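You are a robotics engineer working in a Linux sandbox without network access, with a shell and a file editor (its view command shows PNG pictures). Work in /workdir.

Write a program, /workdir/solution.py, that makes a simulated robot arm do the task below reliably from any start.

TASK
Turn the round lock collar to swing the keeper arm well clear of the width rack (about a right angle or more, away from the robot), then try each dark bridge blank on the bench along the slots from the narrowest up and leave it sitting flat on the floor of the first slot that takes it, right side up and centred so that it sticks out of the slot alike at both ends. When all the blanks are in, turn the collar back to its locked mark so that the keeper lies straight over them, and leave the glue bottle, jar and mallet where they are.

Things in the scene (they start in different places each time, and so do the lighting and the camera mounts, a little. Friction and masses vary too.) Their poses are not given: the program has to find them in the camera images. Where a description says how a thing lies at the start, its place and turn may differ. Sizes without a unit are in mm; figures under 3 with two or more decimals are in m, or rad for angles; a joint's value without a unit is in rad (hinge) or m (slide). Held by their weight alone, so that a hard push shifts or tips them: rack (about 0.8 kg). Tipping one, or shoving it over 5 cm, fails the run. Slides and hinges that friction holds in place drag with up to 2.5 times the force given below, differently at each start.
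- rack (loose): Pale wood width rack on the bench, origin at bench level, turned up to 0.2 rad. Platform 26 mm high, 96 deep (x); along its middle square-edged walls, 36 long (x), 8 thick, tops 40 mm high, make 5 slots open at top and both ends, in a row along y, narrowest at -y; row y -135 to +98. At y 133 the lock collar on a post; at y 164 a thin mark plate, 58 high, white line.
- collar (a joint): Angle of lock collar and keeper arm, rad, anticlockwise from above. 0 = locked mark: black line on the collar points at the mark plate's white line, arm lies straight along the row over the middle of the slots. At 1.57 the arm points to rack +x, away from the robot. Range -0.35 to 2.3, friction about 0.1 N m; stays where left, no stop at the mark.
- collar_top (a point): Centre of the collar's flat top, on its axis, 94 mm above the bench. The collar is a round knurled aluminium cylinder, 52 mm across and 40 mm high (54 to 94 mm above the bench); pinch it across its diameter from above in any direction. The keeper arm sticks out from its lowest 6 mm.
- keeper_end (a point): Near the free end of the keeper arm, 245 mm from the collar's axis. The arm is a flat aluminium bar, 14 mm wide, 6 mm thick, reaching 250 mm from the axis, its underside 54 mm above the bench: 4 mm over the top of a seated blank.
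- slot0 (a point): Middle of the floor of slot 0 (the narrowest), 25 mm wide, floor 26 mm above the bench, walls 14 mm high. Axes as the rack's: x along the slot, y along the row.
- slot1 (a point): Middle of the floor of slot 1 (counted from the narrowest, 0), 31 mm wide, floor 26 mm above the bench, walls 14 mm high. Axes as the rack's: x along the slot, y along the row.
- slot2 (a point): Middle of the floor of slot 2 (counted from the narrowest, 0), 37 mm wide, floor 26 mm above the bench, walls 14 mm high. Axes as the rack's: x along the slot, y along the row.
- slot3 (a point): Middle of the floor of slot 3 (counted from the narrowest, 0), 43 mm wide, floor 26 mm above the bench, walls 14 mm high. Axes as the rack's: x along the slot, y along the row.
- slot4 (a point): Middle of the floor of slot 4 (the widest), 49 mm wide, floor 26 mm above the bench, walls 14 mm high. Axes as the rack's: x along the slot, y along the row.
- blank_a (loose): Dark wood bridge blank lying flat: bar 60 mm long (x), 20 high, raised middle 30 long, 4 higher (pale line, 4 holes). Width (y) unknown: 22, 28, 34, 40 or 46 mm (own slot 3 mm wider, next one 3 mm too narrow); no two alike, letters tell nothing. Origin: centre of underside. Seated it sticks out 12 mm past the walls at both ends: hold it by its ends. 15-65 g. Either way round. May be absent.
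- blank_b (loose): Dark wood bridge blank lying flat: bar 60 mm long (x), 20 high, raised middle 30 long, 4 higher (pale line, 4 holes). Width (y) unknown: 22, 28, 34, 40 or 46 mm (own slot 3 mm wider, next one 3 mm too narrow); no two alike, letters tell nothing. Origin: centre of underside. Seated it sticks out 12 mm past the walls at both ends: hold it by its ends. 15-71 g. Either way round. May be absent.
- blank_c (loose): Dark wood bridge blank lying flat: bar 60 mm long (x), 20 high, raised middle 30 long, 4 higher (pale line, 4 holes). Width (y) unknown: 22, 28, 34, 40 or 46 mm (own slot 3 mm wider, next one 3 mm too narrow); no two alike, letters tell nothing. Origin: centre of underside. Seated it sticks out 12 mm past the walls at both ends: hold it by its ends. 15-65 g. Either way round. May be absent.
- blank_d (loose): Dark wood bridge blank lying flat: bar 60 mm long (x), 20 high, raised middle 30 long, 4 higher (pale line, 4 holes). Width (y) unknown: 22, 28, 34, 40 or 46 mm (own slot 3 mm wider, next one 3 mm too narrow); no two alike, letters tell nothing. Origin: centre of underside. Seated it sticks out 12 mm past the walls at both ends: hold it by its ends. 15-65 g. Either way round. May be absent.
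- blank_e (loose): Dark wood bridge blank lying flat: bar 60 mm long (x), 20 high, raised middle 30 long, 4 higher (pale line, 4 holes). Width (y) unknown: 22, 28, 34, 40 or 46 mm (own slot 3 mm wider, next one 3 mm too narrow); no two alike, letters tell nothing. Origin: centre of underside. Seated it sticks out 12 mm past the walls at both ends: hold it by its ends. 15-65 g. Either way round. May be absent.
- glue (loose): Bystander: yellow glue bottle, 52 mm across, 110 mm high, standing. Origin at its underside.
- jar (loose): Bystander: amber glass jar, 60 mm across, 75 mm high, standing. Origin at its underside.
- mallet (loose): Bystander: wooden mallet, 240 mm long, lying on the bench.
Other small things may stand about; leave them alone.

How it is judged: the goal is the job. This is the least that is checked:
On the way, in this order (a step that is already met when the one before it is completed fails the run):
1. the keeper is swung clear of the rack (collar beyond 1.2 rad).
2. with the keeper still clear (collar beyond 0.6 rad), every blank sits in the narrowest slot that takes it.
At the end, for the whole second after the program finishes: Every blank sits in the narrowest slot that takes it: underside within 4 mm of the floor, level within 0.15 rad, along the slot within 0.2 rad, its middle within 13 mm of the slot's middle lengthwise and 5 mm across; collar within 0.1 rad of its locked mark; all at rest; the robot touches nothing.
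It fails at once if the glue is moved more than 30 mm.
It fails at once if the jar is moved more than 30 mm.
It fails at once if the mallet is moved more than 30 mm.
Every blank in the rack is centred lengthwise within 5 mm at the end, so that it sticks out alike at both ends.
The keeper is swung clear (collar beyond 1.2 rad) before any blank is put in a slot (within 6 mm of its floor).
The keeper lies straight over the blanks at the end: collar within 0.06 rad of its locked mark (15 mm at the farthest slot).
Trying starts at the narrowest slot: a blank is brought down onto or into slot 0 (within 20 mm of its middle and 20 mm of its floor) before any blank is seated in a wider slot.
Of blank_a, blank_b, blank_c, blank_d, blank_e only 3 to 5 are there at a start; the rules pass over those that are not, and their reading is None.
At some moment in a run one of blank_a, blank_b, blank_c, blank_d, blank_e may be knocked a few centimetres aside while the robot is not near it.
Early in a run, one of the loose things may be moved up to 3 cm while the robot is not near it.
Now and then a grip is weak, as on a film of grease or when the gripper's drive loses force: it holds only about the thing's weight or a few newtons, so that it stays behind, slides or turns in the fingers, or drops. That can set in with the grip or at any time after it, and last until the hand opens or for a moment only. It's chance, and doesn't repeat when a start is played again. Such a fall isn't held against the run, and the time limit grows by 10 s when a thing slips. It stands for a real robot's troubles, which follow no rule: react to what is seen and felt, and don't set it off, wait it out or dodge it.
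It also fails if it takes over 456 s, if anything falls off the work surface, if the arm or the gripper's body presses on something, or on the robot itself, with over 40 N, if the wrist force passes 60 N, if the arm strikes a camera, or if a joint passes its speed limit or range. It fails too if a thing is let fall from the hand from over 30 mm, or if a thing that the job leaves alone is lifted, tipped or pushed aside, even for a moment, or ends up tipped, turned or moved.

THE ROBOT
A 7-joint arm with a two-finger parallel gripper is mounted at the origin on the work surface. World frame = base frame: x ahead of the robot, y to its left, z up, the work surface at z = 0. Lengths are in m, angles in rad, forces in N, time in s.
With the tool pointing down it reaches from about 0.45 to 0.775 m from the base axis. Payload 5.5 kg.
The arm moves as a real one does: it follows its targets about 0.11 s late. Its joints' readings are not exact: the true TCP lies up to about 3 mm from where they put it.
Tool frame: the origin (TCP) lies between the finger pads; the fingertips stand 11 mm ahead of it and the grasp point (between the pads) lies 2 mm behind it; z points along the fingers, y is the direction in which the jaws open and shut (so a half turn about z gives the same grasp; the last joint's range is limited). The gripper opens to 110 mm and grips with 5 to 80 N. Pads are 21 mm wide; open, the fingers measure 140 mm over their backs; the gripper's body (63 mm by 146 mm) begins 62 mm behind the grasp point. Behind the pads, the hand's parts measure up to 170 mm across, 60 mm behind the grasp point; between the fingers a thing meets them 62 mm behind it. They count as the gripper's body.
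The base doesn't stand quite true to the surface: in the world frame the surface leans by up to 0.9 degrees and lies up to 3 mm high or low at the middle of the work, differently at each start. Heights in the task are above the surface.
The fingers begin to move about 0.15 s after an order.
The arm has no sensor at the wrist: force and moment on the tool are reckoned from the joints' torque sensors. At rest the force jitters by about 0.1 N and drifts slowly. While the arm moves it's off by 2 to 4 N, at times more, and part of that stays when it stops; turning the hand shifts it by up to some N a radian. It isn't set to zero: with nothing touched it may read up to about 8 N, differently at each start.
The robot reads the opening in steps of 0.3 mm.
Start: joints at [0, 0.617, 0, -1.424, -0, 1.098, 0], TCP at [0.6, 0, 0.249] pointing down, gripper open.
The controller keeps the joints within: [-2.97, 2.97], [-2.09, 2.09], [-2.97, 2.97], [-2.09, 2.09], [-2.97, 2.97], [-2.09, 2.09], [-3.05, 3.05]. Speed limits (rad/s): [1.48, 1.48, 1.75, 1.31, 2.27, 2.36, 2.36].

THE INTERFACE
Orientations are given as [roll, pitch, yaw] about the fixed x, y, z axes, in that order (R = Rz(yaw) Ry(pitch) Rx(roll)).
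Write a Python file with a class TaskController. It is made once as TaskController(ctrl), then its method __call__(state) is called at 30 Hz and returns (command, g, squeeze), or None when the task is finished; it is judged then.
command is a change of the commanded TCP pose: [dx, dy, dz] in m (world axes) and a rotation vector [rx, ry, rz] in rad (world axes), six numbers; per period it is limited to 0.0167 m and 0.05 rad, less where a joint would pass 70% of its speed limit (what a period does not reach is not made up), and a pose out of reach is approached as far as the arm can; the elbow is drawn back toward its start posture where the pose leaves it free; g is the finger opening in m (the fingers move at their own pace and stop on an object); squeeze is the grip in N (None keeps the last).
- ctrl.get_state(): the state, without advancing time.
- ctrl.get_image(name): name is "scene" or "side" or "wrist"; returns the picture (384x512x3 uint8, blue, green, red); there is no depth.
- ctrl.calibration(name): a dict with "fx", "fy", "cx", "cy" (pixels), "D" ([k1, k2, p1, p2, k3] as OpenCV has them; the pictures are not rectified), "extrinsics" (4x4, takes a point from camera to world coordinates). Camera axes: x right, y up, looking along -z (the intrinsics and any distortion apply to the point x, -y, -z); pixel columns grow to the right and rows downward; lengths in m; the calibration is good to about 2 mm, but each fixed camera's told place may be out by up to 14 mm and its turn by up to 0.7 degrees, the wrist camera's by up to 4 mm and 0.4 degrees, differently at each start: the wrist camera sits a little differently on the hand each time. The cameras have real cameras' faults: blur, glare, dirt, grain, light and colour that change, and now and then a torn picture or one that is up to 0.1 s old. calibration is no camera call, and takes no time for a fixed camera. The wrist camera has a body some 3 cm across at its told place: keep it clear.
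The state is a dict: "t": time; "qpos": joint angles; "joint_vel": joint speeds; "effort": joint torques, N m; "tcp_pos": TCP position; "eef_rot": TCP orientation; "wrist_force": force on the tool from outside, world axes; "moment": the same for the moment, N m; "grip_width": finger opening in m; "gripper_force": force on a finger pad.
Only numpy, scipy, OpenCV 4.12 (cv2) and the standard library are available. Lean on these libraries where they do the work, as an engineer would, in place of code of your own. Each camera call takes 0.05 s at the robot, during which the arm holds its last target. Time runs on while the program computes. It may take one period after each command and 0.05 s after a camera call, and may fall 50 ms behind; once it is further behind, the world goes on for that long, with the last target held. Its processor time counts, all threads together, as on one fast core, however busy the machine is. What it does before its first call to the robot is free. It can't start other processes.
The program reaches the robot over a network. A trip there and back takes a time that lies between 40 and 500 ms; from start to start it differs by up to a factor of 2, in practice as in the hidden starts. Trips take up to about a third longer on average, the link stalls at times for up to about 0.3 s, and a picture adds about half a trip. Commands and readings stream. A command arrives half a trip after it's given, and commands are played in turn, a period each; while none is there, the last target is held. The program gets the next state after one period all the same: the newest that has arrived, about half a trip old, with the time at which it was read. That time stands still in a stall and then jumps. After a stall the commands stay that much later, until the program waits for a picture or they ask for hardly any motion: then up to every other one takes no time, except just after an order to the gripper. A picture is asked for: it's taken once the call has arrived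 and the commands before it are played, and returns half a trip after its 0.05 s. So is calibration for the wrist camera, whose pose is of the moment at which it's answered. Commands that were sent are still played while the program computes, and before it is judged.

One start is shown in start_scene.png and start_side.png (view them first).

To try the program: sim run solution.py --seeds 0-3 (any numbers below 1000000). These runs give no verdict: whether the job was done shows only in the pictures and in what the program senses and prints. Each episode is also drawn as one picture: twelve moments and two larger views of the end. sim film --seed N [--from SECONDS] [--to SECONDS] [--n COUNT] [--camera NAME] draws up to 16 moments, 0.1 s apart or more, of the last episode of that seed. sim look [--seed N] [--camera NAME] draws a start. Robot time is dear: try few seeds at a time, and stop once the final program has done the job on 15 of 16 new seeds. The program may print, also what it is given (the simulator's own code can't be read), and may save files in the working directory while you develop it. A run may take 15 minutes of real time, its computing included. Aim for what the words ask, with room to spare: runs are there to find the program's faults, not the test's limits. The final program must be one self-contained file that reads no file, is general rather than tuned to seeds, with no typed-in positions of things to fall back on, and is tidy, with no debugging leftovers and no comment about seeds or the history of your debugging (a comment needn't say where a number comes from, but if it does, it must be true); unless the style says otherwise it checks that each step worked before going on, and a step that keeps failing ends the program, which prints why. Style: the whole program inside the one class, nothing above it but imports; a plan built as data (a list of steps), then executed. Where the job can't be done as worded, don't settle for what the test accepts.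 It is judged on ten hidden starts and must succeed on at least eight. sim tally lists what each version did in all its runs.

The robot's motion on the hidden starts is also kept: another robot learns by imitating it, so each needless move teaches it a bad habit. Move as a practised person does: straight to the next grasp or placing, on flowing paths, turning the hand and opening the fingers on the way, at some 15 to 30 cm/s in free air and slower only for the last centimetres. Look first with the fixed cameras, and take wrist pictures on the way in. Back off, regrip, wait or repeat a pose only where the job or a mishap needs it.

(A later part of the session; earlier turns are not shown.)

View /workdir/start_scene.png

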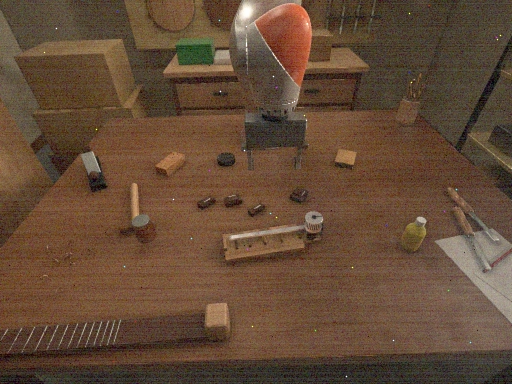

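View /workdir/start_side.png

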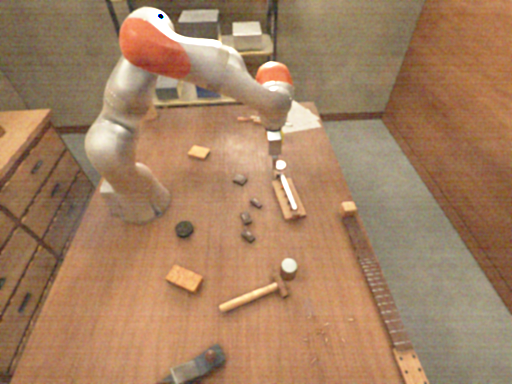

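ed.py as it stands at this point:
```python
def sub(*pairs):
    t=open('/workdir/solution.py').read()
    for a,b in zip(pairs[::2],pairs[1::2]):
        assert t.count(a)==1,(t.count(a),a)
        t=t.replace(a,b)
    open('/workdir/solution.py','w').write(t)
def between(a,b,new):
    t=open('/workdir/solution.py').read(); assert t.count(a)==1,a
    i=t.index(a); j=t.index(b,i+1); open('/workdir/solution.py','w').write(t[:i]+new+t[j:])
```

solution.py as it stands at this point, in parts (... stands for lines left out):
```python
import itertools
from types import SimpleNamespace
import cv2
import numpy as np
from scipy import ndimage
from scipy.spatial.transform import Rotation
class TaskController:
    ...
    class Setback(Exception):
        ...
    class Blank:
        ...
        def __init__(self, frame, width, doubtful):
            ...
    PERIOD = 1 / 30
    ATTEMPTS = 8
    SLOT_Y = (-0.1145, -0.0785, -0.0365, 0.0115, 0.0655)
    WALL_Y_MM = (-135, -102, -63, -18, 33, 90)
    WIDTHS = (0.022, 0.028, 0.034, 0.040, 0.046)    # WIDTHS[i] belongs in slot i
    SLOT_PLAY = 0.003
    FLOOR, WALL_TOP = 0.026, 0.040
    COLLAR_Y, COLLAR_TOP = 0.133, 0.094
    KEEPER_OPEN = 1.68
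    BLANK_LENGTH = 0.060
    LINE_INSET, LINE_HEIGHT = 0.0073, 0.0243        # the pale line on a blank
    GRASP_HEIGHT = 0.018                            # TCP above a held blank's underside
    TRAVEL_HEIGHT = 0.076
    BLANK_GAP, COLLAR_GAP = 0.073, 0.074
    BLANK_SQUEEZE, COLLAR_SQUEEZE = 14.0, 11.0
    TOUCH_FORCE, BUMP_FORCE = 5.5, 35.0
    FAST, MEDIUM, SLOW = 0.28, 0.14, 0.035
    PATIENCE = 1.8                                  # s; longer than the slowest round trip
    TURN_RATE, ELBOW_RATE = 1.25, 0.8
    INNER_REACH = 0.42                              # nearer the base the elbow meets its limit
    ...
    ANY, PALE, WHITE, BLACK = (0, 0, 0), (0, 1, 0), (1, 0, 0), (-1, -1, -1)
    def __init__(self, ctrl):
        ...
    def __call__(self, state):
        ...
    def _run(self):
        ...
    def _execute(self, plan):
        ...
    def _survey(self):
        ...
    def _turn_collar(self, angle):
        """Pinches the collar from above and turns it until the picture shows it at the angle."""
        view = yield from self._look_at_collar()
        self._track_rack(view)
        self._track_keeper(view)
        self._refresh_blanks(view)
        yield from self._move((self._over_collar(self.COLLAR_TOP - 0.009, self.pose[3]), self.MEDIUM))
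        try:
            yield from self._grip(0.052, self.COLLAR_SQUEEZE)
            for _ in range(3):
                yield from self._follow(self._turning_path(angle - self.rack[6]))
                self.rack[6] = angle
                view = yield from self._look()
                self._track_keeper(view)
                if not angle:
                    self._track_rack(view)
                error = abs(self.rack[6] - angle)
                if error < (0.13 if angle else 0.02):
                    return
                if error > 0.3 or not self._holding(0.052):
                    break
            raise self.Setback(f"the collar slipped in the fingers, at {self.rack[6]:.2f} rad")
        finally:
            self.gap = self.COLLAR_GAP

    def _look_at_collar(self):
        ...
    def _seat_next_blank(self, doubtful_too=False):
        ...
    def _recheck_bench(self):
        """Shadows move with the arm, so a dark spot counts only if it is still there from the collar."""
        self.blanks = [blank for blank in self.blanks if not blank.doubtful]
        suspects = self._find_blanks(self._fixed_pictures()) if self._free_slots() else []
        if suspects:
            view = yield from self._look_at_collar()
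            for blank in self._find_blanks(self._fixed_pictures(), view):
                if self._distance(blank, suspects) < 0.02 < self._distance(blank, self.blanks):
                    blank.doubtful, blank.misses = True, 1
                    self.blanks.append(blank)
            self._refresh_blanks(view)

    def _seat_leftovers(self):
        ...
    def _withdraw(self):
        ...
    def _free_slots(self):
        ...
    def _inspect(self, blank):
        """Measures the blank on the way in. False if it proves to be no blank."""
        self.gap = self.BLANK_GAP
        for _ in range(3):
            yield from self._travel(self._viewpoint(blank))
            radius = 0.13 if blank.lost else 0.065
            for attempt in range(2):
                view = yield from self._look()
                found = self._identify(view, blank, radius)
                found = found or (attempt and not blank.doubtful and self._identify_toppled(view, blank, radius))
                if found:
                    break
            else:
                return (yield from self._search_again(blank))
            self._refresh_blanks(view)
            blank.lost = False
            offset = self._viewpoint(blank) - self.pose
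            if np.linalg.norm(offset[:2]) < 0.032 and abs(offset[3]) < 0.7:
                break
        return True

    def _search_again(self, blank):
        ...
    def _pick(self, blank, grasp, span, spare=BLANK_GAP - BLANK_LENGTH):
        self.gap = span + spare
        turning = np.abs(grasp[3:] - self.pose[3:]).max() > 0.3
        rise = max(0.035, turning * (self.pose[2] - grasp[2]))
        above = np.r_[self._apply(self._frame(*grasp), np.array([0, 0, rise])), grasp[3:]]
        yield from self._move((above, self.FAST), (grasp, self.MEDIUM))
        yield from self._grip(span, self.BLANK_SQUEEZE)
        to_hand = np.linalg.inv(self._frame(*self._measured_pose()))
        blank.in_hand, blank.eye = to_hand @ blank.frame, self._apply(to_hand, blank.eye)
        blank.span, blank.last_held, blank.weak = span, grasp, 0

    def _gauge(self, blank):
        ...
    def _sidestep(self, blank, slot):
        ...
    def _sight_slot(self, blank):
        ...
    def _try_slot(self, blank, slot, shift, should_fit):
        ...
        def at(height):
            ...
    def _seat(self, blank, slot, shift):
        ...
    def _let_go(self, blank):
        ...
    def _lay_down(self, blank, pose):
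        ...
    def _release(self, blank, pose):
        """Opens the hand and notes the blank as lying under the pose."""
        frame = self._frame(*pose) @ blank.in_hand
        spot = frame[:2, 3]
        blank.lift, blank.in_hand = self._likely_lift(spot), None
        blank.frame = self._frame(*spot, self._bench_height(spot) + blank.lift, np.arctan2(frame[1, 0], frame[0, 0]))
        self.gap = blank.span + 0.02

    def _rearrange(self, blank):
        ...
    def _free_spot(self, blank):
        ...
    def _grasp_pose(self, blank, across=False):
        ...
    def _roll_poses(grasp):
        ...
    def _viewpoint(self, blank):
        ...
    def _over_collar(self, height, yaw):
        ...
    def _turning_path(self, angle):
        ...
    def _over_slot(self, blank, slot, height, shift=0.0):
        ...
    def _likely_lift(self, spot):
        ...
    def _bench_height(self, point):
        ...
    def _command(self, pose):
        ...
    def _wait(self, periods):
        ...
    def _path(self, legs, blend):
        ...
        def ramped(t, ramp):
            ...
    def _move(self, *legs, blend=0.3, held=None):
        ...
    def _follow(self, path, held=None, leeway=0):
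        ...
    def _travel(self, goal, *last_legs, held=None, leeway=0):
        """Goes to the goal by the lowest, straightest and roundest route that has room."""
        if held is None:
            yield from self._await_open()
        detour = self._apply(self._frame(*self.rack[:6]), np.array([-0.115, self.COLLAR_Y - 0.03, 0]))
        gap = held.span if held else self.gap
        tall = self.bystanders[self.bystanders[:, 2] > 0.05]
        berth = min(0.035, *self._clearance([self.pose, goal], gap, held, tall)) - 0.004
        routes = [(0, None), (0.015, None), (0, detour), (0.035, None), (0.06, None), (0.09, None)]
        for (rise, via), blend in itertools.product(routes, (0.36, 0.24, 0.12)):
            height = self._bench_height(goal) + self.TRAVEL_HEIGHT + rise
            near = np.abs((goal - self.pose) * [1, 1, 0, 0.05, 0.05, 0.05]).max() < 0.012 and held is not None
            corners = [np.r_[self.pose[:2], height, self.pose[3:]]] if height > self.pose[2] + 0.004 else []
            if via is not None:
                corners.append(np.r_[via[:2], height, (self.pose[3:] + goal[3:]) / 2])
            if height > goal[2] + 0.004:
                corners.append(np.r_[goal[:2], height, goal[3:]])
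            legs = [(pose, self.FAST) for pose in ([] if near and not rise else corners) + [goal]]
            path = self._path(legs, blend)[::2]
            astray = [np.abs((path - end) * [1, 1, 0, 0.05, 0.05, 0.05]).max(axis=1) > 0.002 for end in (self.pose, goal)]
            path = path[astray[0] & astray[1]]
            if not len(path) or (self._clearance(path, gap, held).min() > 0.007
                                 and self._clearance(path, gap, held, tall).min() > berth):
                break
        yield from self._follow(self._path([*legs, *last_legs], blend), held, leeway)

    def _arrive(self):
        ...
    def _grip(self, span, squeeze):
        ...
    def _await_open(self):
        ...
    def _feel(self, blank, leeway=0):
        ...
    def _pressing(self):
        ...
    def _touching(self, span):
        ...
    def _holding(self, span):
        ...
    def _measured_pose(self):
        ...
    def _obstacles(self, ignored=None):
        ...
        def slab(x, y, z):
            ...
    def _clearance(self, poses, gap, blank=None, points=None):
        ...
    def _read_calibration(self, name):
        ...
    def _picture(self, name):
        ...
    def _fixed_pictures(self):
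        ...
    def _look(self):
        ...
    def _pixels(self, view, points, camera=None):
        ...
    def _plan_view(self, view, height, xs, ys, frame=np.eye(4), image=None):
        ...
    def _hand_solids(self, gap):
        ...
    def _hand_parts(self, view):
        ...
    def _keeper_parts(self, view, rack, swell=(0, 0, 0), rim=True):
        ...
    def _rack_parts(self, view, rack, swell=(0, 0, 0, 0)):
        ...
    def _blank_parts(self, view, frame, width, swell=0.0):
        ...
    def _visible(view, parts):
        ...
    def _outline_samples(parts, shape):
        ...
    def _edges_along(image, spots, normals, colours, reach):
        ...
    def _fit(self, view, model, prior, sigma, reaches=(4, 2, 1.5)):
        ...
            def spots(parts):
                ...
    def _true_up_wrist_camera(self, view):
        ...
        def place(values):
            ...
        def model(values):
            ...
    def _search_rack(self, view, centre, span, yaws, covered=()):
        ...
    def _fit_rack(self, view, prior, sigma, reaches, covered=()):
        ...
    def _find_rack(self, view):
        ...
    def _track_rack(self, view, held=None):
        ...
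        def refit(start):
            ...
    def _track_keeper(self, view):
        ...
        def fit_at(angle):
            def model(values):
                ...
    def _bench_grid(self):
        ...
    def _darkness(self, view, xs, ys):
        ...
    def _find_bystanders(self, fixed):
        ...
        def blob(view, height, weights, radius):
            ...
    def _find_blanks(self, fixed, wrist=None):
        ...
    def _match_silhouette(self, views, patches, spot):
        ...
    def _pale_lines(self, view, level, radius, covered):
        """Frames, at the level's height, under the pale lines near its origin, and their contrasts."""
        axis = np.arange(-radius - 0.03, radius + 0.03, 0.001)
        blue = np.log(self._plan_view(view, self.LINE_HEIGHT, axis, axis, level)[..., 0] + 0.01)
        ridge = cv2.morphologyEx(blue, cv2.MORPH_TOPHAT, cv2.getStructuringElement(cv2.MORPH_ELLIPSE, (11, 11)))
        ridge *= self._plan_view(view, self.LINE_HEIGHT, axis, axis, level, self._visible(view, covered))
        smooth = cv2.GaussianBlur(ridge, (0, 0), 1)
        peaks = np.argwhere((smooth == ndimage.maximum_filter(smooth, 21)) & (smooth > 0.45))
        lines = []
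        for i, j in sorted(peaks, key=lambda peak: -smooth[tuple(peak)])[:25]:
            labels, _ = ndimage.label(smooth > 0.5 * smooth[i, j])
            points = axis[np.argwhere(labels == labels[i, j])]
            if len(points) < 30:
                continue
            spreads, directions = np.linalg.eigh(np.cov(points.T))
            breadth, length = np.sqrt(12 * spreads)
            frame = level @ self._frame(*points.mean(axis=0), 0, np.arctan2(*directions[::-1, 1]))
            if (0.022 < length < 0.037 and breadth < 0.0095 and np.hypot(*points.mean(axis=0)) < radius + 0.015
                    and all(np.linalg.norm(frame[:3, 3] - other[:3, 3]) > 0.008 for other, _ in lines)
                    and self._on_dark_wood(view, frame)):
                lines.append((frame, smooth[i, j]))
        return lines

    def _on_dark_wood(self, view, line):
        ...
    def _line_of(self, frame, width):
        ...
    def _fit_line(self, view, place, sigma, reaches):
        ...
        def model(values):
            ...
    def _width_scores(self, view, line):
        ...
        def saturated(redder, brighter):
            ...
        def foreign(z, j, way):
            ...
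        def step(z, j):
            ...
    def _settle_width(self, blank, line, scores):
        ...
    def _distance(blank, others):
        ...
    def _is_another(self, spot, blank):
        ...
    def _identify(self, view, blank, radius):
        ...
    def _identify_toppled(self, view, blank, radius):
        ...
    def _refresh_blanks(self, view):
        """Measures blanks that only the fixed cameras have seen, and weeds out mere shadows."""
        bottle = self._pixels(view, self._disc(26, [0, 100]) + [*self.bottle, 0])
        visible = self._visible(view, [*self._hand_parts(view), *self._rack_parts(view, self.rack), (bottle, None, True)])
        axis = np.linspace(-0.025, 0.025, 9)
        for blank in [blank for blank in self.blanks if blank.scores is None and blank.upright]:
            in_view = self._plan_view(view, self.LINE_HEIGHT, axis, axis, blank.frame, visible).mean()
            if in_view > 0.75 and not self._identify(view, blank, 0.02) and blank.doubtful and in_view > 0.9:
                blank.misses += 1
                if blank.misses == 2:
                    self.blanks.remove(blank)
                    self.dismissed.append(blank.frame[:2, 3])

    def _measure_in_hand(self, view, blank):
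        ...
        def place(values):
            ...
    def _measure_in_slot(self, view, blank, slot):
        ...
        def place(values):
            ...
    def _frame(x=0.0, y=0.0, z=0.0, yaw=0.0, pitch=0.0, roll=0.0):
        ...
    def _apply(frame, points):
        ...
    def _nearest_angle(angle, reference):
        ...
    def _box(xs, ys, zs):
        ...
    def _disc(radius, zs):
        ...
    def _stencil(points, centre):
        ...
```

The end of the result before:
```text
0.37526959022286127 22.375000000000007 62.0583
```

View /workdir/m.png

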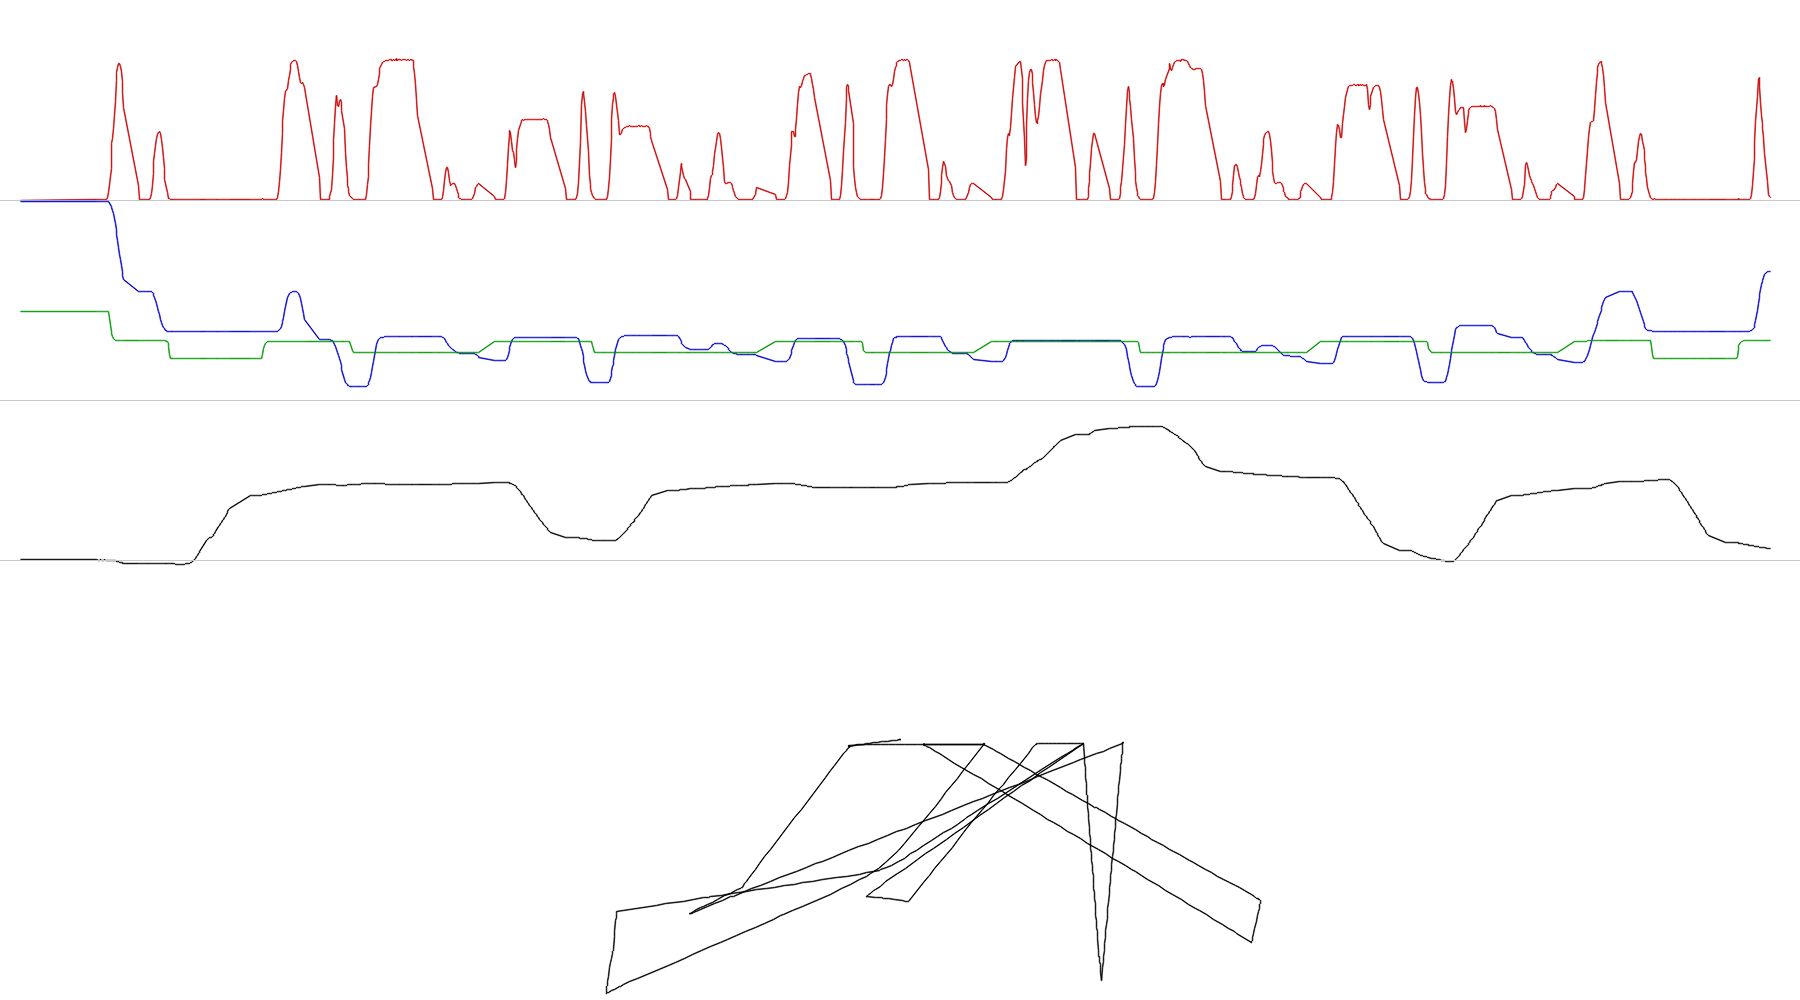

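```bash
cd /workdir && cat > e.py <<'E'
from ed import *
sub("""            offset = self._viewpoint(blank) - self.pose
            if np.linalg.norm(offset[:2]) < 0.032 and abs(offset[3]) < 0.7:
                break
""","""            nearly_overhead = np.hypot(*(view.camera - blank.frame)[:2, 3]) < 0.062
            if nearly_overhead or np.hypot(*(self._viewpoint(blank) - self.pose)[:2]) < 0.02:
                break
""",
"""        yield from self._move((above, self.FAST), (grasp, self.MEDIUM))
""","""        if turning:
            yield from self._travel(above, (grasp, self.MEDIUM))
        else:
            yield from self._move((above, self.FAST), (grasp, self.MEDIUM))
""")
E
python3 e.py; awk 'length>110{print NR": "$0}' solution.py; python3 -m pyflakes solution.py; for w in $(grep -oP '^\s+def \K\w+' solution.py) $(grep -oP '\b[A-Z][A-Z_]{2,}\b' solution.py|sort -u); do [ $(grep -cw $w solution.py) -lt 2 ] && echo once $w; done
```

```text
176:                 if blank.upright and not blank.lift and self._clearance([grasp], self.BLANK_GAP, blank)[0] > 0.002:
223:                 found = found or (attempt and not blank.doubtful and self._identify_toppled(view, blank, radius))
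370:         blank.frame = self._frame(*spot, self._bench_height(spot) + blank.lift, np.arctan2(frame[1, 0], frame[0, 0]))
378:         if not (blank.upright or blank.lift) and sideways and self._clearance([start, end], 0.09, blank).min() > 0.007:
381:             yield from self._move((start + raised, self.MEDIUM), (end + raised, self.MEDIUM), (end, self.SLOW),
559:             astray = [np.abs((path - end) * [1, 1, 0, 0.05, 0.05, 0.05]).max(axis=1) > 0.002 for end in (self.pose, goal)]
569:         while (np.linalg.norm(self.state["tcp_pos"] - self.pose[:3]) > (0.0012 if self._pressing() else 0.0004)
741:         parts = [(self._apply(frame, self._box((-31, 31), np.array([-500, 500]) * self.WIDTHS[slot], (0, 23))),
808:         offsets = steps[2:-2] + is_edge * 0.5 * (before - after) / np.minimum(before - 2 * peak + after, -1e-6)
899:         fit.plain_score, fit.wall_score = [fit.support[some].sum() / max(some.sum(), 1) for some in (plain, ~plain)]
903:         x, y, yaw = self._search_rack(view, view.hand[:2, 3] + [0.04, 0], (0.15, 0.2), np.arange(-0.27, 0.28, 0.03))
905:         fits = [self._fit_rack(view, [x, y, 0, yaw, 0, 0, angle], sigma, (5, 2.5)) for angle in np.arange(-0.32, 0.5, 0.08)]
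953:             fit = self._fit(view, model, [0, 0, angle - self.rack[6], 0, 0], [0.002, 0.002, 0.05, 0.7, 0.4], (6, 3, 2))
974:         red = np.clip(255 + 80 * cv2.morphologyEx(red, cv2.MORPH_OPEN, np.ones((3, 3))), 0, 255).astype(np.uint8)
987:             return (cv2.GaussianBlur(shade, (0, 0), radius) - cv2.GaussianBlur(shade, (0, 0), 3 * radius)) * seen
1034:             corners = self._apply(self._frame(*spot, 0, yaw), self._box((-30, 30), (-width * 500, width * 500), (0, 20)))
1039:                 template = cv2.GaussianBlur(self._stencil((cast[:, :2] - spot) / 0.002, (25, 25)), (0, 0), 1.5)
1053:         ridge = cv2.morphologyEx(blue, cv2.MORPH_TOPHAT, cv2.getStructuringElement(cv2.MORPH_ELLIPSE, (11, 11)))
1066:             if (0.022 < length < 0.037 and breadth < 0.0095 and np.hypot(*points.mean(axis=0)) < radius + 0.015
1103:         stripe = self._pixels(view, self._apply(line, self._box((-16, 16), (-3, 3), [self.LINE_HEIGHT * 1000])))
1119:             unlike = saturated(np.maximum(change[..., 2] - change[..., 0], 0) / 0.12, change.mean(axis=2) / 0.8)
1159:         lookalikes = [self._apply(self._line_of(frame, self.WIDTHS[slot]), up) for slot, frame in self.seated.items()]
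1168:             if self._is_another(point[:2], blank) or np.hypot(*(lookalikes - self._pixels(view, point)).T).min() < 7:
1172:             values, support = self._fit_line(view, lambda v: line @ self._frame(*v[:2], 0, v[2]), [0.001, 0.001, 0.03], (2.5, 2))
1176:                 found.append((scores.max() + contrast - 10 * np.hypot(*(point[:2] - spot)), line, scores, lift))
1203:             if not self._is_another(here, blank) and np.hypot(*(self.bystanders[:, :2] - here).T).min() > 0.025:
1206:                     found.append((likeness + 0.5 * dark[i, j] - 2 * np.hypot(*(here - spot)), yaw, *here + offset))
1218:         visible = self._visible(view, [*self._hand_parts(view), *self._rack_parts(view, self.rack), (bottle, None, True)])
1240:             return self._frame(line[0, 3] + rise * ray[0] / ray[2] + across, along, line[2, 3] + rise, yaw + turn)
1242:         values, support = self._fit_line(view, lambda v: view.hand @ place(v), [0.002, 0.0005, 0.0006, 0.005], (5, 2.5, 1.5))
1286:         return np.vstack([np.c_[radius * np.cos(angles), radius * np.sin(angles), np.full(24, z)] for z in zs]) / 1000
once __call__
once MORPH_CLOSE
once MORPH_ELLIPSE
once MORPH_TOPHAT
once TM_CCOEFF_NORMED
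once TM_CCORR
```

```bash
cd /workdir && cat > e.py <<'E'
from ed import *
sub(
"""                if blank.upright and not blank.lift and self._clearance([grasp], self.BLANK_GAP, blank)[0] > 0.002:
""","""                has_room = self._clearance([grasp], self.BLANK_GAP, blank)[0] > 0.002
                if has_room and blank.upright and not blank.lift:
""",
"""                found = self._identify(view, blank, radius)
                found = found or (attempt and not blank.doubtful and self._identify_toppled(view, blank, radius))
                if found:
                    break
""","""                if self._identify(view, blank, radius):
                    break
                if attempt and not blank.doubtful and self._identify_toppled(view, blank, radius):
                    break
""",
"""            self._refresh_blanks(view)
            blank.lost = False
""","""            blank.lost = False
            self._refresh_blanks(view)
            for other in self.blanks:               # a neighbour may have been knocked into the way
                if other is not blank and not other.doubtful and self._distance(other, [blank]) < 0.14:
                    self._identify(view, other, 0.06)
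""",
"""        spot = frame[:2, 3]
        blank.lift, blank.in_hand = self._likely_lift(spot), None
        blank.frame = self._frame(*spot, self._bench_height(spot) + blank.lift, np.arctan2(frame[1, 0], frame[0, 0]))
""","""        spot, yaw = frame[:2, 3], np.arctan2(frame[1, 0], frame[0, 0])
        blank.lift, blank.in_hand = self._likely_lift(spot), None
        blank.frame = self._frame(*spot, self._bench_height(spot) + blank.lift, yaw)
""",
"""        if not (blank.upright or blank.lift) and sideways and self._clearance([start, end], 0.09, blank).min() > 0.007:
""","""        can_roll = sideways and not blank.lift and self._clearance([start, end], 0.09, blank).min() > 0.007
        if can_roll and not blank.upright:
""",
"""(end + raised, self.MEDIUM), (end, self.SLOW),
                                  blend=0.15""","""(end + raised, self.MEDIUM),
                                  (end, self.SLOW), blend=0.15""",
"""            near = np.abs((goal - self.pose) * [1, 1, 0, 0.05, 0.05, 0.05]).max() < 0.012 and held is not None
""","",
"""        routes = [(0, None)""","""        level = np.array([1, 1, 0, 0.05, 0.05, 0.05])     # weighs all but height in a change of pose
        near = held is not None and np.abs((goal - self.pose) * level).max() < 0.012
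        routes = [(0, None)""",
"(path - end) * [1, 1, 0, 0.05, 0.05, 0.05])","(path - end) * level)",
"""        while (np.linalg.norm(self.state["tcp_pos"] - self.pose[:3]) > (0.0012 if self._pressing() else 0.0004)
               and self.state["t"] < since + self.PATIENCE):
            yield from self._wait(1)
""","""        while self.state["t"] < since + self.PATIENCE:
            tolerance = 0.0012 if self._pressing() else 0.0004
            if np.linalg.norm(self.state["tcp_pos"] - self.pose[:3]) < tolerance:
                break
            yield from self._wait(1)
""",
"""        parts = [(self._apply(frame, self._box((-31, 31), np.array([-500, 500]) * self.WIDTHS[slot], (0, 23))),
                  None, True) for slot, frame in self.seated.items()]
""","""        parts = []
        for slot, frame in self.seated.items():
            half = self.WIDTHS[slot] * 500
            parts.append((self._apply(frame, self._box((-31, 31), (-half, half), (0, 23))), None, True))
""",
"""        offsets = steps[2:-2] + is_edge * 0.5 * (before - after) / np.minimum(before - 2 * peak + after, -1e-6)
""","""        bend = np.minimum(before - 2 * peak + after, -1e-6)
        offsets = steps[2:-2] + is_edge * 0.5 * (before - after) / bend
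""",
"""        fit.plain_score, fit.wall_score = [fit.support[some].sum() / max(some.sum(), 1) for some in (plain, ~plain)]
""","""        fit.plain_score, fit.wall_score = [fit.support[some].sum() / max(some.sum(), 1)
                                           for some in (plain, ~plain)]
""",
"""        x, y, yaw = self._search_rack(view, view.hand[:2, 3] + [0.04, 0], (0.15, 0.2), np.arange(-0.27, 0.28, 0.03))
""","""        middle = view.hand[:2, 3] + [0.04, 0]       # of what the camera sees
        x, y, yaw = self._search_rack(view, middle, (0.15, 0.2), np.arange(-0.27, 0.28, 0.03))
""",
"sigma, (5, 2.5)) for angle in","sigma, (5, 2.5))\n                for angle in",
"""            fit = self._fit(view, model, [0, 0, angle - self.rack[6], 0, 0], [0.002, 0.002, 0.05, 0.7, 0.4], (6, 3, 2))
""","""            prior = [0, 0, angle - self.rack[6], 0, 0]
            fit = self._fit(view, model, prior, [0.002, 0.002, 0.05, 0.7, 0.4], (6, 3, 2))
""",
"""        red = np.clip(255 + 80 * cv2.morphologyEx(red, cv2.MORPH_OPEN, np.ones((3, 3))), 0, 255).astype(np.uint8)
""","""        red = cv2.morphologyEx(red, cv2.MORPH_OPEN, np.ones((3, 3)))
        red = np.clip(255 + 80 * red, 0, 255).astype(np.uint8)
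""",
"""            return (cv2.GaussianBlur(shade, (0, 0), radius) - cv2.GaussianBlur(shade, (0, 0), 3 * radius)) * seen
""","""            inside, around = [cv2.GaussianBlur(shade, (0, 0), size) for size in (radius, 3 * radius)]
            return (inside - around) * seen
""",
"""            corners = self._apply(self._frame(*spot, 0, yaw), self._box((-30, 30), (-width * 500, width * 500), (0, 20)))
""","""            bar = self._box((-30, 30), (-width * 500, width * 500), (0, 20))
            corners = self._apply(self._frame(*spot, 0, yaw), bar)
""",
"""                template = cv2.GaussianBlur(self._stencil((cast[:, :2] - spot) / 0.002, (25, 25)), (0, 0), 1.5)
""","""                template = self._stencil((cast[:, :2] - spot) / 0.002, (25, 25))
                template = cv2.GaussianBlur(template, (0, 0), 1.5)
""",
"""        ridge = cv2.morphologyEx(blue, cv2.MORPH_TOPHAT, cv2.getStructuringElement(cv2.MORPH_ELLIPSE, (11, 11)))
""","""        disc = cv2.getStructuringElement(cv2.MORPH_ELLIPSE, (11, 11))
        ridge = cv2.morphologyEx(blue, cv2.MORPH_TOPHAT, disc)
""",
"""            frame = level @ self._frame(*points.mean(axis=0), 0, np.arctan2(*directions[::-1, 1]))
""","""            middle = points.mean(axis=0)
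            frame = level @ self._frame(*middle, 0, np.arctan2(*directions[::-1, 1]))
""","np.hypot(*points.mean(axis=0)) < radius","np.hypot(*middle) < radius",
"""        stripe = self._pixels(view, self._apply(line, self._box((-16, 16), (-3, 3), [self.LINE_HEIGHT * 1000])))
        visible = self._visible(view, [*self._hand_parts(view), (stripe, None, True)])
""","""        stripe = self._apply(line, self._box((-16, 16), (-3, 3), [self.LINE_HEIGHT * 1000]))
        visible = self._visible(view, [*self._hand_parts(view), (self._pixels(view, stripe), None, True)])
""",
"""            unlike = saturated(np.maximum(change[..., 2] - change[..., 0], 0) / 0.12, change.mean(axis=2) / 0.8)
""","""            redder = np.maximum(change[..., 2] - change[..., 0], 0)
            unlike = saturated(redder / 0.12, change.mean(axis=2) / 0.8)
""",
"self.WIDTHS[slot]), up) for slot, frame in self.seated.items()]","self.WIDTHS[slot]), up)\n                      for slot, frame in self.seated.items()]",
"""            if self._is_another(point[:2], blank) or np.hypot(*(lookalikes - self._pixels(view, point)).T).min() < 7:
""","""            explained = np.hypot(*(lookalikes - self._pixels(view, point)).T).min() < 7
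            if explained or self._is_another(point[:2], blank):
""",
"0, v[2]), [0.001, 0.001, 0.03], (2.5, 2))","0, v[2]),\n                                             [0.001, 0.001, 0.03], (2.5, 2))",
"""                found.append((scores.max() + contrast - 10 * np.hypot(*(point[:2] - spot)), line, scores, lift))
""","""                merit = scores.max() + contrast - 10 * np.hypot(*(point[:2] - spot))
                found.append((merit, line, scores, lift))
""",
"""            if not self._is_another(here, blank) and np.hypot(*(self.bystanders[:, :2] - here).T).min() > 0.025:
                likeness, yaw, _, offset = self._match_silhouette([view], [layer[i:i + 73, j:j + 73]], here)
                if likeness > 0.6:
                    found.append((likeness + 0.5 * dark[i, j] - 2 * np.hypot(*(here - spot)), yaw, *here + offset))
""","""            if self._is_another(here, blank) or np.hypot(*(self.bystanders[:, :2] - here).T).min() < 0.025:
                continue
            likeness, yaw, _, offset = self._match_silhouette([view], [layer[i:i + 73, j:j + 73]], here)
            if likeness > 0.6:
                merit = likeness + 0.5 * dark[i, j] - 2 * np.hypot(*(here - spot))
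                found.append((merit, yaw, *here + offset))
""",
"""        bottle = self._pixels(view, self._disc(26, [0, 100]) + [*self.bottle, 0])
        visible = self._visible(view, [*self._hand_parts(view), *self._rack_parts(view, self.rack), (bottle, None, True)])
""","""        bottle = (self._pixels(view, self._disc(26, [0, 100]) + [*self.bottle, 0]), None, True)
        visible = self._visible(view, [*self._hand_parts(view), *self._rack_parts(view, self.rack), bottle])
""",
"""            return self._frame(line[0, 3] + rise * ray[0] / ray[2] + across, along, line[2, 3] + rise, yaw + turn)
""","""            x = line[0, 3] + rise * ray[0] / ray[2] + across
            return self._frame(x, along, line[2, 3] + rise, yaw + turn)
""",
"place(v), [0.002, 0.0005, 0.0006, 0.005], (5","place(v),\n                                         [0.002, 0.0005, 0.0006, 0.005], (5",
"""        return np.vstack([np.c_[radius * np.cos(angles), radius * np.sin(angles), np.full(24, z)] for z in zs]) / 1000
""","""        ring = radius * np.c_[np.cos(angles), np.sin(angles), 0 * angles]
        return np.vstack([ring + [0, 0, z] for z in zs]) / 1000
""")
E
python3 e.py; awk 'length>110{print NR": "$0}' solution.py; sed -n 60,345p solution.py; sim run solution.py --seeds 100-103
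```

```text
    PATIENCE = 1.8                                  # s; longer than the slowest round trip
    TURN_RATE, ELBOW_RATE = 1.25, 0.8
    INNER_REACH = 0.42                              # nearer the base the elbow meets its limit

    # Colour direction (blue, green, red) in which the inside of an outline differs from outside.
    ANY, PALE, WHITE, BLACK = (0, 0, 0), (0, 1, 0), (1, 0, 0), (-1, -1, -1)

    def __init__(self, ctrl):
        self.ctrl = ctrl
        self.state = ctrl.get_state()
        self.pose = self._measured_pose()           # as commanded
        self.gap, self.squeeze = self.state["grip_width"], self.BLANK_SQUEEZE
        self.rest_force = np.array(self.state["wrist_force"])
        self.cameras = {}
        self.rack = None                            # pose, then the collar's angle
        self.blanks = []                            # those that are still to be seated
        self.seated = {}                            # slot -> the blank's frame in the rack's
        self.dismissed = []                         # dark patches that proved to be no blanks
        self.bottle = self.jar = None               # where they stand
        self.clutter = None                         # points on low things such as the mallet
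        self.bystanders = None                      # points on the tops of all of those
        self.program = self._run()

    def __call__(self, state):
        self.state = state
        return next(self.program, None)

    # ------------------------------------------------------------------ plan

    def _run(self):
        if not (yield from self._execute([("survey the bench", self._survey, ())])):
            return
        plan = [("swing the keeper clear", self._turn_collar, (self.KEEPER_OPEN,))]
        plan += [(f"seat blank {i + 1}", self._seat_next_blank, ()) for i in range(len(self.blanks))]
        plan += [("look for overlooked blanks", self._recheck_bench, ()),
                 ("seat any blank left over", self._seat_leftovers, ()),
                 ("lock the keeper", self._turn_collar, (0.0,)),
                 ("withdraw", self._withdraw, ())]
        if (yield from self._execute(plan)):
            print(f"done: slots {sorted(self.seated)} filled, collar at {self.rack[6]:.3f} rad")

    def _execute(self, plan):
        for name, step, args in plan:
            for _ in range(self.ATTEMPTS):
                try:
                    yield from step(*args)
                    break
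                except self.Setback as why:
                    print(f"{self.state['t']:.1f} s, {name}: {why}")
            else:
                print(f"giving up: '{name}' failed {self.ATTEMPTS} times")
                return False
        return True

    # ------------------------------------------------------------------ steps

    def _survey(self):
        """Finds rack, bystanders and blanks without moving, and trues up the cameras."""
        yield from self._wait(1)
        for name in ("scene", "side", "wrist"):
            self._read_calibration(name)
        fixed = self._fixed_pictures()
        wrist = self._picture("wrist")
        self._true_up_wrist_camera(wrist)
        self._find_rack(wrist)
        for view in fixed:
            found = self._search_rack(view, self.rack[:2], (0.035, 0.035), [self.rack[3]])
            view.camera[:2, 3] += self.rack[:2] - found[:2]
        self._find_bystanders(fixed)
        self.blanks = self._find_blanks(fixed, wrist)
        self._refresh_blanks(wrist)
        if not self.blanks:
            raise self.Setback("no blank is in sight")

    def _turn_collar(self, angle):
        """Pinches the collar from above and turns it until the picture shows it at the angle."""
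        view = yield from self._look_at_collar()
        self._track_rack(view)
        self._track_keeper(view)
        self._refresh_blanks(view)
        yield from self._move((self._over_collar(self.COLLAR_TOP - 0.009, self.pose[3]), self.MEDIUM))
        try:
            yield from self._grip(0.052, self.COLLAR_SQUEEZE)
            for _ in range(3):
                yield from self._follow(self._turning_path(angle - self.rack[6]))
                self.rack[6] = angle
                view = yield from self._look()
                self._track_keeper(view)
                if not angle:
                    self._track_rack(view)
                error = abs(self.rack[6] - angle)
                if error < (0.13 if angle else 0.02):
                    return
                if error > 0.3 or not self._holding(0.052):
                    break
            raise self.Setback(f"the collar slipped in the fingers, at {self.rack[6]:.2f} rad")
        finally:
            self.gap = self.COLLAR_GAP

    def _look_at_collar(self):
        """A picture on the way down to the collar, with the keeper lying across it."""
        self.gap = self.COLLAR_GAP
        yield from self._travel(self._over_collar(0.135, self.rack[3] + self.rack[6]))
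        return (yield from self._look())

    def _seat_next_blank(self, doubtful_too=False):
        """Takes the blank that looks narrowest, as it needs the fewest tries, and gauges it."""
        waiting = [blank for blank in self.blanks if doubtful_too or not blank.doubtful]
        if not waiting or not self._free_slots():
            return
        blank = min(waiting, key=lambda b: (b.rank, b.doubtful, b.width))
        try:
            for _ in range(6):
                if not (yield from self._inspect(blank)):
                    return
                grasp = self._grasp_pose(blank)
                has_room = self._clearance([grasp], self.BLANK_GAP, blank)[0] > 0.002
                if has_room and blank.upright and not blank.lift:
                    yield from self._pick(blank, grasp, self.BLANK_LENGTH)
                    yield from self._gauge(blank)
                    return
                yield from self._rearrange(blank)
            raise self.Setback("the blank cannot be laid ready for a grasp by its ends")
        except self.Setback:
            yield from self._let_go(blank)
            raise

    def _recheck_bench(self):
        """Shadows move with the arm, so a dark spot counts only if it is still there from the collar."""
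        self.blanks = [blank for blank in self.blanks if not blank.doubtful]
        suspects = self._find_blanks(self._fixed_pictures()) if self._free_slots() else []
        if suspects:
            view = yield from self._look_at_collar()
            for blank in self._find_blanks(self._fixed_pictures(), view):
                if self._distance(blank, suspects) < 0.02 < self._distance(blank, self.blanks):
                    blank.doubtful, blank.misses = True, 1
                    self.blanks.append(blank)
            self._refresh_blanks(view)

    def _seat_leftovers(self):
        while self.blanks and self._free_slots():
            yield from self._seat_next_blank(doubtful_too=True)
        if len(self.seated) < 3:
            raise self.Setback("fewer than three blanks have been found")

    def _withdraw(self):
        yield from self._await_open()
        yield from self._move((self._over_collar(0.16, self.pose[3]), self.FAST))
        yield from self._arrive()

    # ------------------------------------------------------------------ handling blanks

    def _free_slots(self):
        return [slot for slot in range(len(self.SLOT_Y)) if slot not in self.seated]

    def _inspect(self, blank):
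        """Measures the blank on the way in. False if it proves to be no blank."""
        self.gap = self.BLANK_GAP
        for _ in range(3):
            yield from self._travel(self._viewpoint(blank))
            radius = 0.13 if blank.lost else 0.065
            for attempt in range(2):
                view = yield from self._look()
                if self._identify(view, blank, radius):
                    break
                if attempt and not blank.doubtful and self._identify_toppled(view, blank, radius):
                    break
            else:
                return (yield from self._search_again(blank))
            blank.lost = False
            self._refresh_blanks(view)
            for other in self.blanks:               # a neighbour may have been knocked into the way
                if other is not blank and not other.doubtful and self._distance(other, [blank]) < 0.14:
                    self._identify(view, other, 0.06)
            nearly_overhead = np.hypot(*(view.camera - blank.frame)[:2, 3]) < 0.062
            if nearly_overhead or np.hypot(*(self._viewpoint(blank) - self.pose)[:2]) < 0.02:
                break
        return True

    def _search_again(self, blank):
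        """Looks with the fixed cameras for a blank that is not at its place. False if there never was one."""
        blank.misses += 1
        if blank.doubtful or blank.misses % 2 == 0:
            self.dismissed.append(blank.frame[:2, 3])
        if not blank.doubtful:
            yield from self._move((np.r_[self.pose[:2], 0.18, self.pose[3:]], self.FAST))
            view = yield from self._look()
            others = [other for other in self.blanks if other is not blank]
            found = [new for new in self._find_blanks(self._fixed_pictures(), view)
                     if self._distance(new, others) > 0.025]
            if found:
                blank.frame = min(found, key=lambda new: self._distance(new, [blank])).frame
                blank.lift, blank.lost = 0.0, True
            if found or blank.scores is not None:
                raise self.Setback("the blank is not where it was seen")
        self.blanks.remove(blank)
        return False

    def _pick(self, blank, grasp, span, spare=BLANK_GAP - BLANK_LENGTH):
        self.gap = span + spare
        turning = np.abs(grasp[3:] - self.pose[3:]).max() > 0.3
        rise = max(0.035, turning * (self.pose[2] - grasp[2]))
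        above = np.r_[self._apply(self._frame(*grasp), np.array([0, 0, rise])), grasp[3:]]
        if turning:
            yield from self._travel(above, (grasp, self.MEDIUM))
        else:
            yield from self._move((above, self.FAST), (grasp, self.MEDIUM))
        yield from self._grip(span, self.BLANK_SQUEEZE)
        to_hand = np.linalg.inv(self._frame(*self._measured_pose()))
        blank.in_hand, blank.eye = to_hand @ blank.frame, self._apply(to_hand, blank.eye)
        blank.span, blank.last_held, blank.weak = span, grasp, 0

    def _gauge(self, blank):
        """Tries the held blank on the free slots, narrowest first, and leaves it where it goes in."""
        slots = [slot for slot in self._free_slots() if slot not in blank.refused] or self._free_slots()
        yield from self._travel(self._over_slot(blank, slots[0], self.TRAVEL_HEIGHT - self.GRASP_HEIGHT),
                                held=blank, leeway=7)
        yield from self._sight_slot(blank)
        for slot in slots:
            should_fit = blank.width <= self.WIDTHS[slot]
            for shift in (0.0, -0.0018, 0.0018) if should_fit else (self._sidestep(blank, slot),):
                if (yield from self._try_slot(blank, slot, shift, should_fit)):
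                    yield from self._seat(blank, slot, shift)
                    return
            if should_fit:
                blank.snags[slot] += 1
                raise self.Setback(f"the blank looks narrow enough but catches on slot {slot}")
            blank.refused.add(slot)
        raise self.Setback("no free slot takes the blank")

    def _sidestep(self, blank, slot):
        """Shift that keeps a much too wide blank off a seated neighbour while it spans the slot."""
        overhang = (blank.width - self.WIDTHS[slot] - self.SLOT_PLAY) / 2
        return max(0.0, overhang - 0.005) * ((slot - 1 in self.seated) - (slot + 1 in self.seated))

    def _sight_slot(self, blank):
        """Measures the held blank and the rack in one picture, so that their errors cancel."""
        for _ in range(2):
            view = yield from self._look()
            self._feel(blank)
            if self._measure_in_hand(view, blank):
                self._track_rack(view, blank)
                return
        raise self.Setback("the blank has shifted in the fingers")

    def _try_slot(self, blank, slot, shift, should_fit):
        """Lowers the blank just into the slot's mouth. False if it comes to rest on the walls.

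        The depth is bounded because the force is known only a round trip late; the light grip
        lets the blank slide the rest.
        """
        def at(height):
            return self._over_slot(blank, slot, height, shift)

        legs = [(at(self.WALL_TOP + 0.005), self.MEDIUM)]
        if self.pose[2] < legs[0][0][2]:            # it rests on the last slot tried
            y = self._apply(np.linalg.inv(self._frame(*self.rack[:6])), self.pose[:3])[1]
            in_the_way = any(y < self.SLOT_Y[other] < self.SLOT_Y[slot] for other in self.seated)
            clear = at(self.WALL_TOP + (0.02 if in_the_way else 0.009))
            legs = [(np.r_[self.pose[:2], clear[2:]], self.MEDIUM), (clear, self.MEDIUM)]
        for depth in [0.0045] if should_fit else [0.0015, 0.0035, 0.006]:
            yield from self._move(*legs, (at(self.WALL_TOP - depth), self.SLOW), blend=0.14, held=blank)
            legs = []
            yield from self._arrive()
            self._feel(blank)
            if self._pressing():
                blank.in_hand[2, 3] += depth
                return False
        if not should_fit:
            raise self.Setback(f"the blank looks too wide for slot {slot} but is not felt to rest on it")
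        return True

    def _seat(self, blank, slot, shift):
        yield from self._move((self._over_slot(blank, slot, self.FLOOR, shift), self.SLOW))
        yield from self._wait(2)
        self.gap = self.BLANK_GAP
        blank.last_held = self.pose
        for attempt in range(3):
            if attempt:
                yield from self._move((self.pose + [0, 0, 0.018, 0, 0, 0], self.MEDIUM))
            view = yield from self._look()
            frame = self._measure_in_slot(view, blank, slot)
            if frame is not None:
                self.seated[slot] = frame
                self.blanks.remove(blank)
                return
seed 100: ran (81.71 s, 2.66 s of it while the program computed)
  peaks (forces smoothed over 0.04 s; joint_speed as a share of its limit): {'wrist_N': 25.44, 'joint_speed': 0.55}
  printed:
    41.6 s, seat blank 3: the blank looks narrow enough but catches on slot 0
    done: slots [1, 2, 3, 4] filled, collar at -0.008 rad
seed 101: ran (62.02 s, 2.68 s of it while the program computed)
  peaks (forces smoothed over 0.04 s; joint_speed as a share of its limit): {'wrist_N': 25.37, 'joint_speed': 0.57}
  printed:
    done: slots [0, 1, 2, 3, 4] filled, collar at -0.012 rad
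seed 102: ran (41.73 s, 2.07 s of it while the program computed)
  peaks (forces smoothed over 0.04 s; joint_speed as a share of its limit): {'wrist_N': 23.52, 'joint_speed': 0.54}
  printed:
    done: slots [0, 1, 3] filled, collar at 0.015 rad
seed 103: ran (84.65 s, 2.65 s of it while the program computed)
  peaks (forces smoothed over 0.04 s; joint_speed as a share of its limit): {'wrist_N': 24.03, 'joint_speed': 0.57}
  printed:
    done: slots [0, 1, 2, 3, 4] filled, collar at 0.017 rad
seed 100 drawn, picture: /workdir/pics/film_67_100.png
seed 101 drawn, picture: /workdir/pics/film_67_101.png
seed 102 drawn, picture: /workdir/pics/film_67_102.png
seed 103 drawn, picture: /workdir/pics/film_67_103.png
4 run
```

View /workdir/pics/film_67_100.png

View /workdir/pics/film_67_103.png

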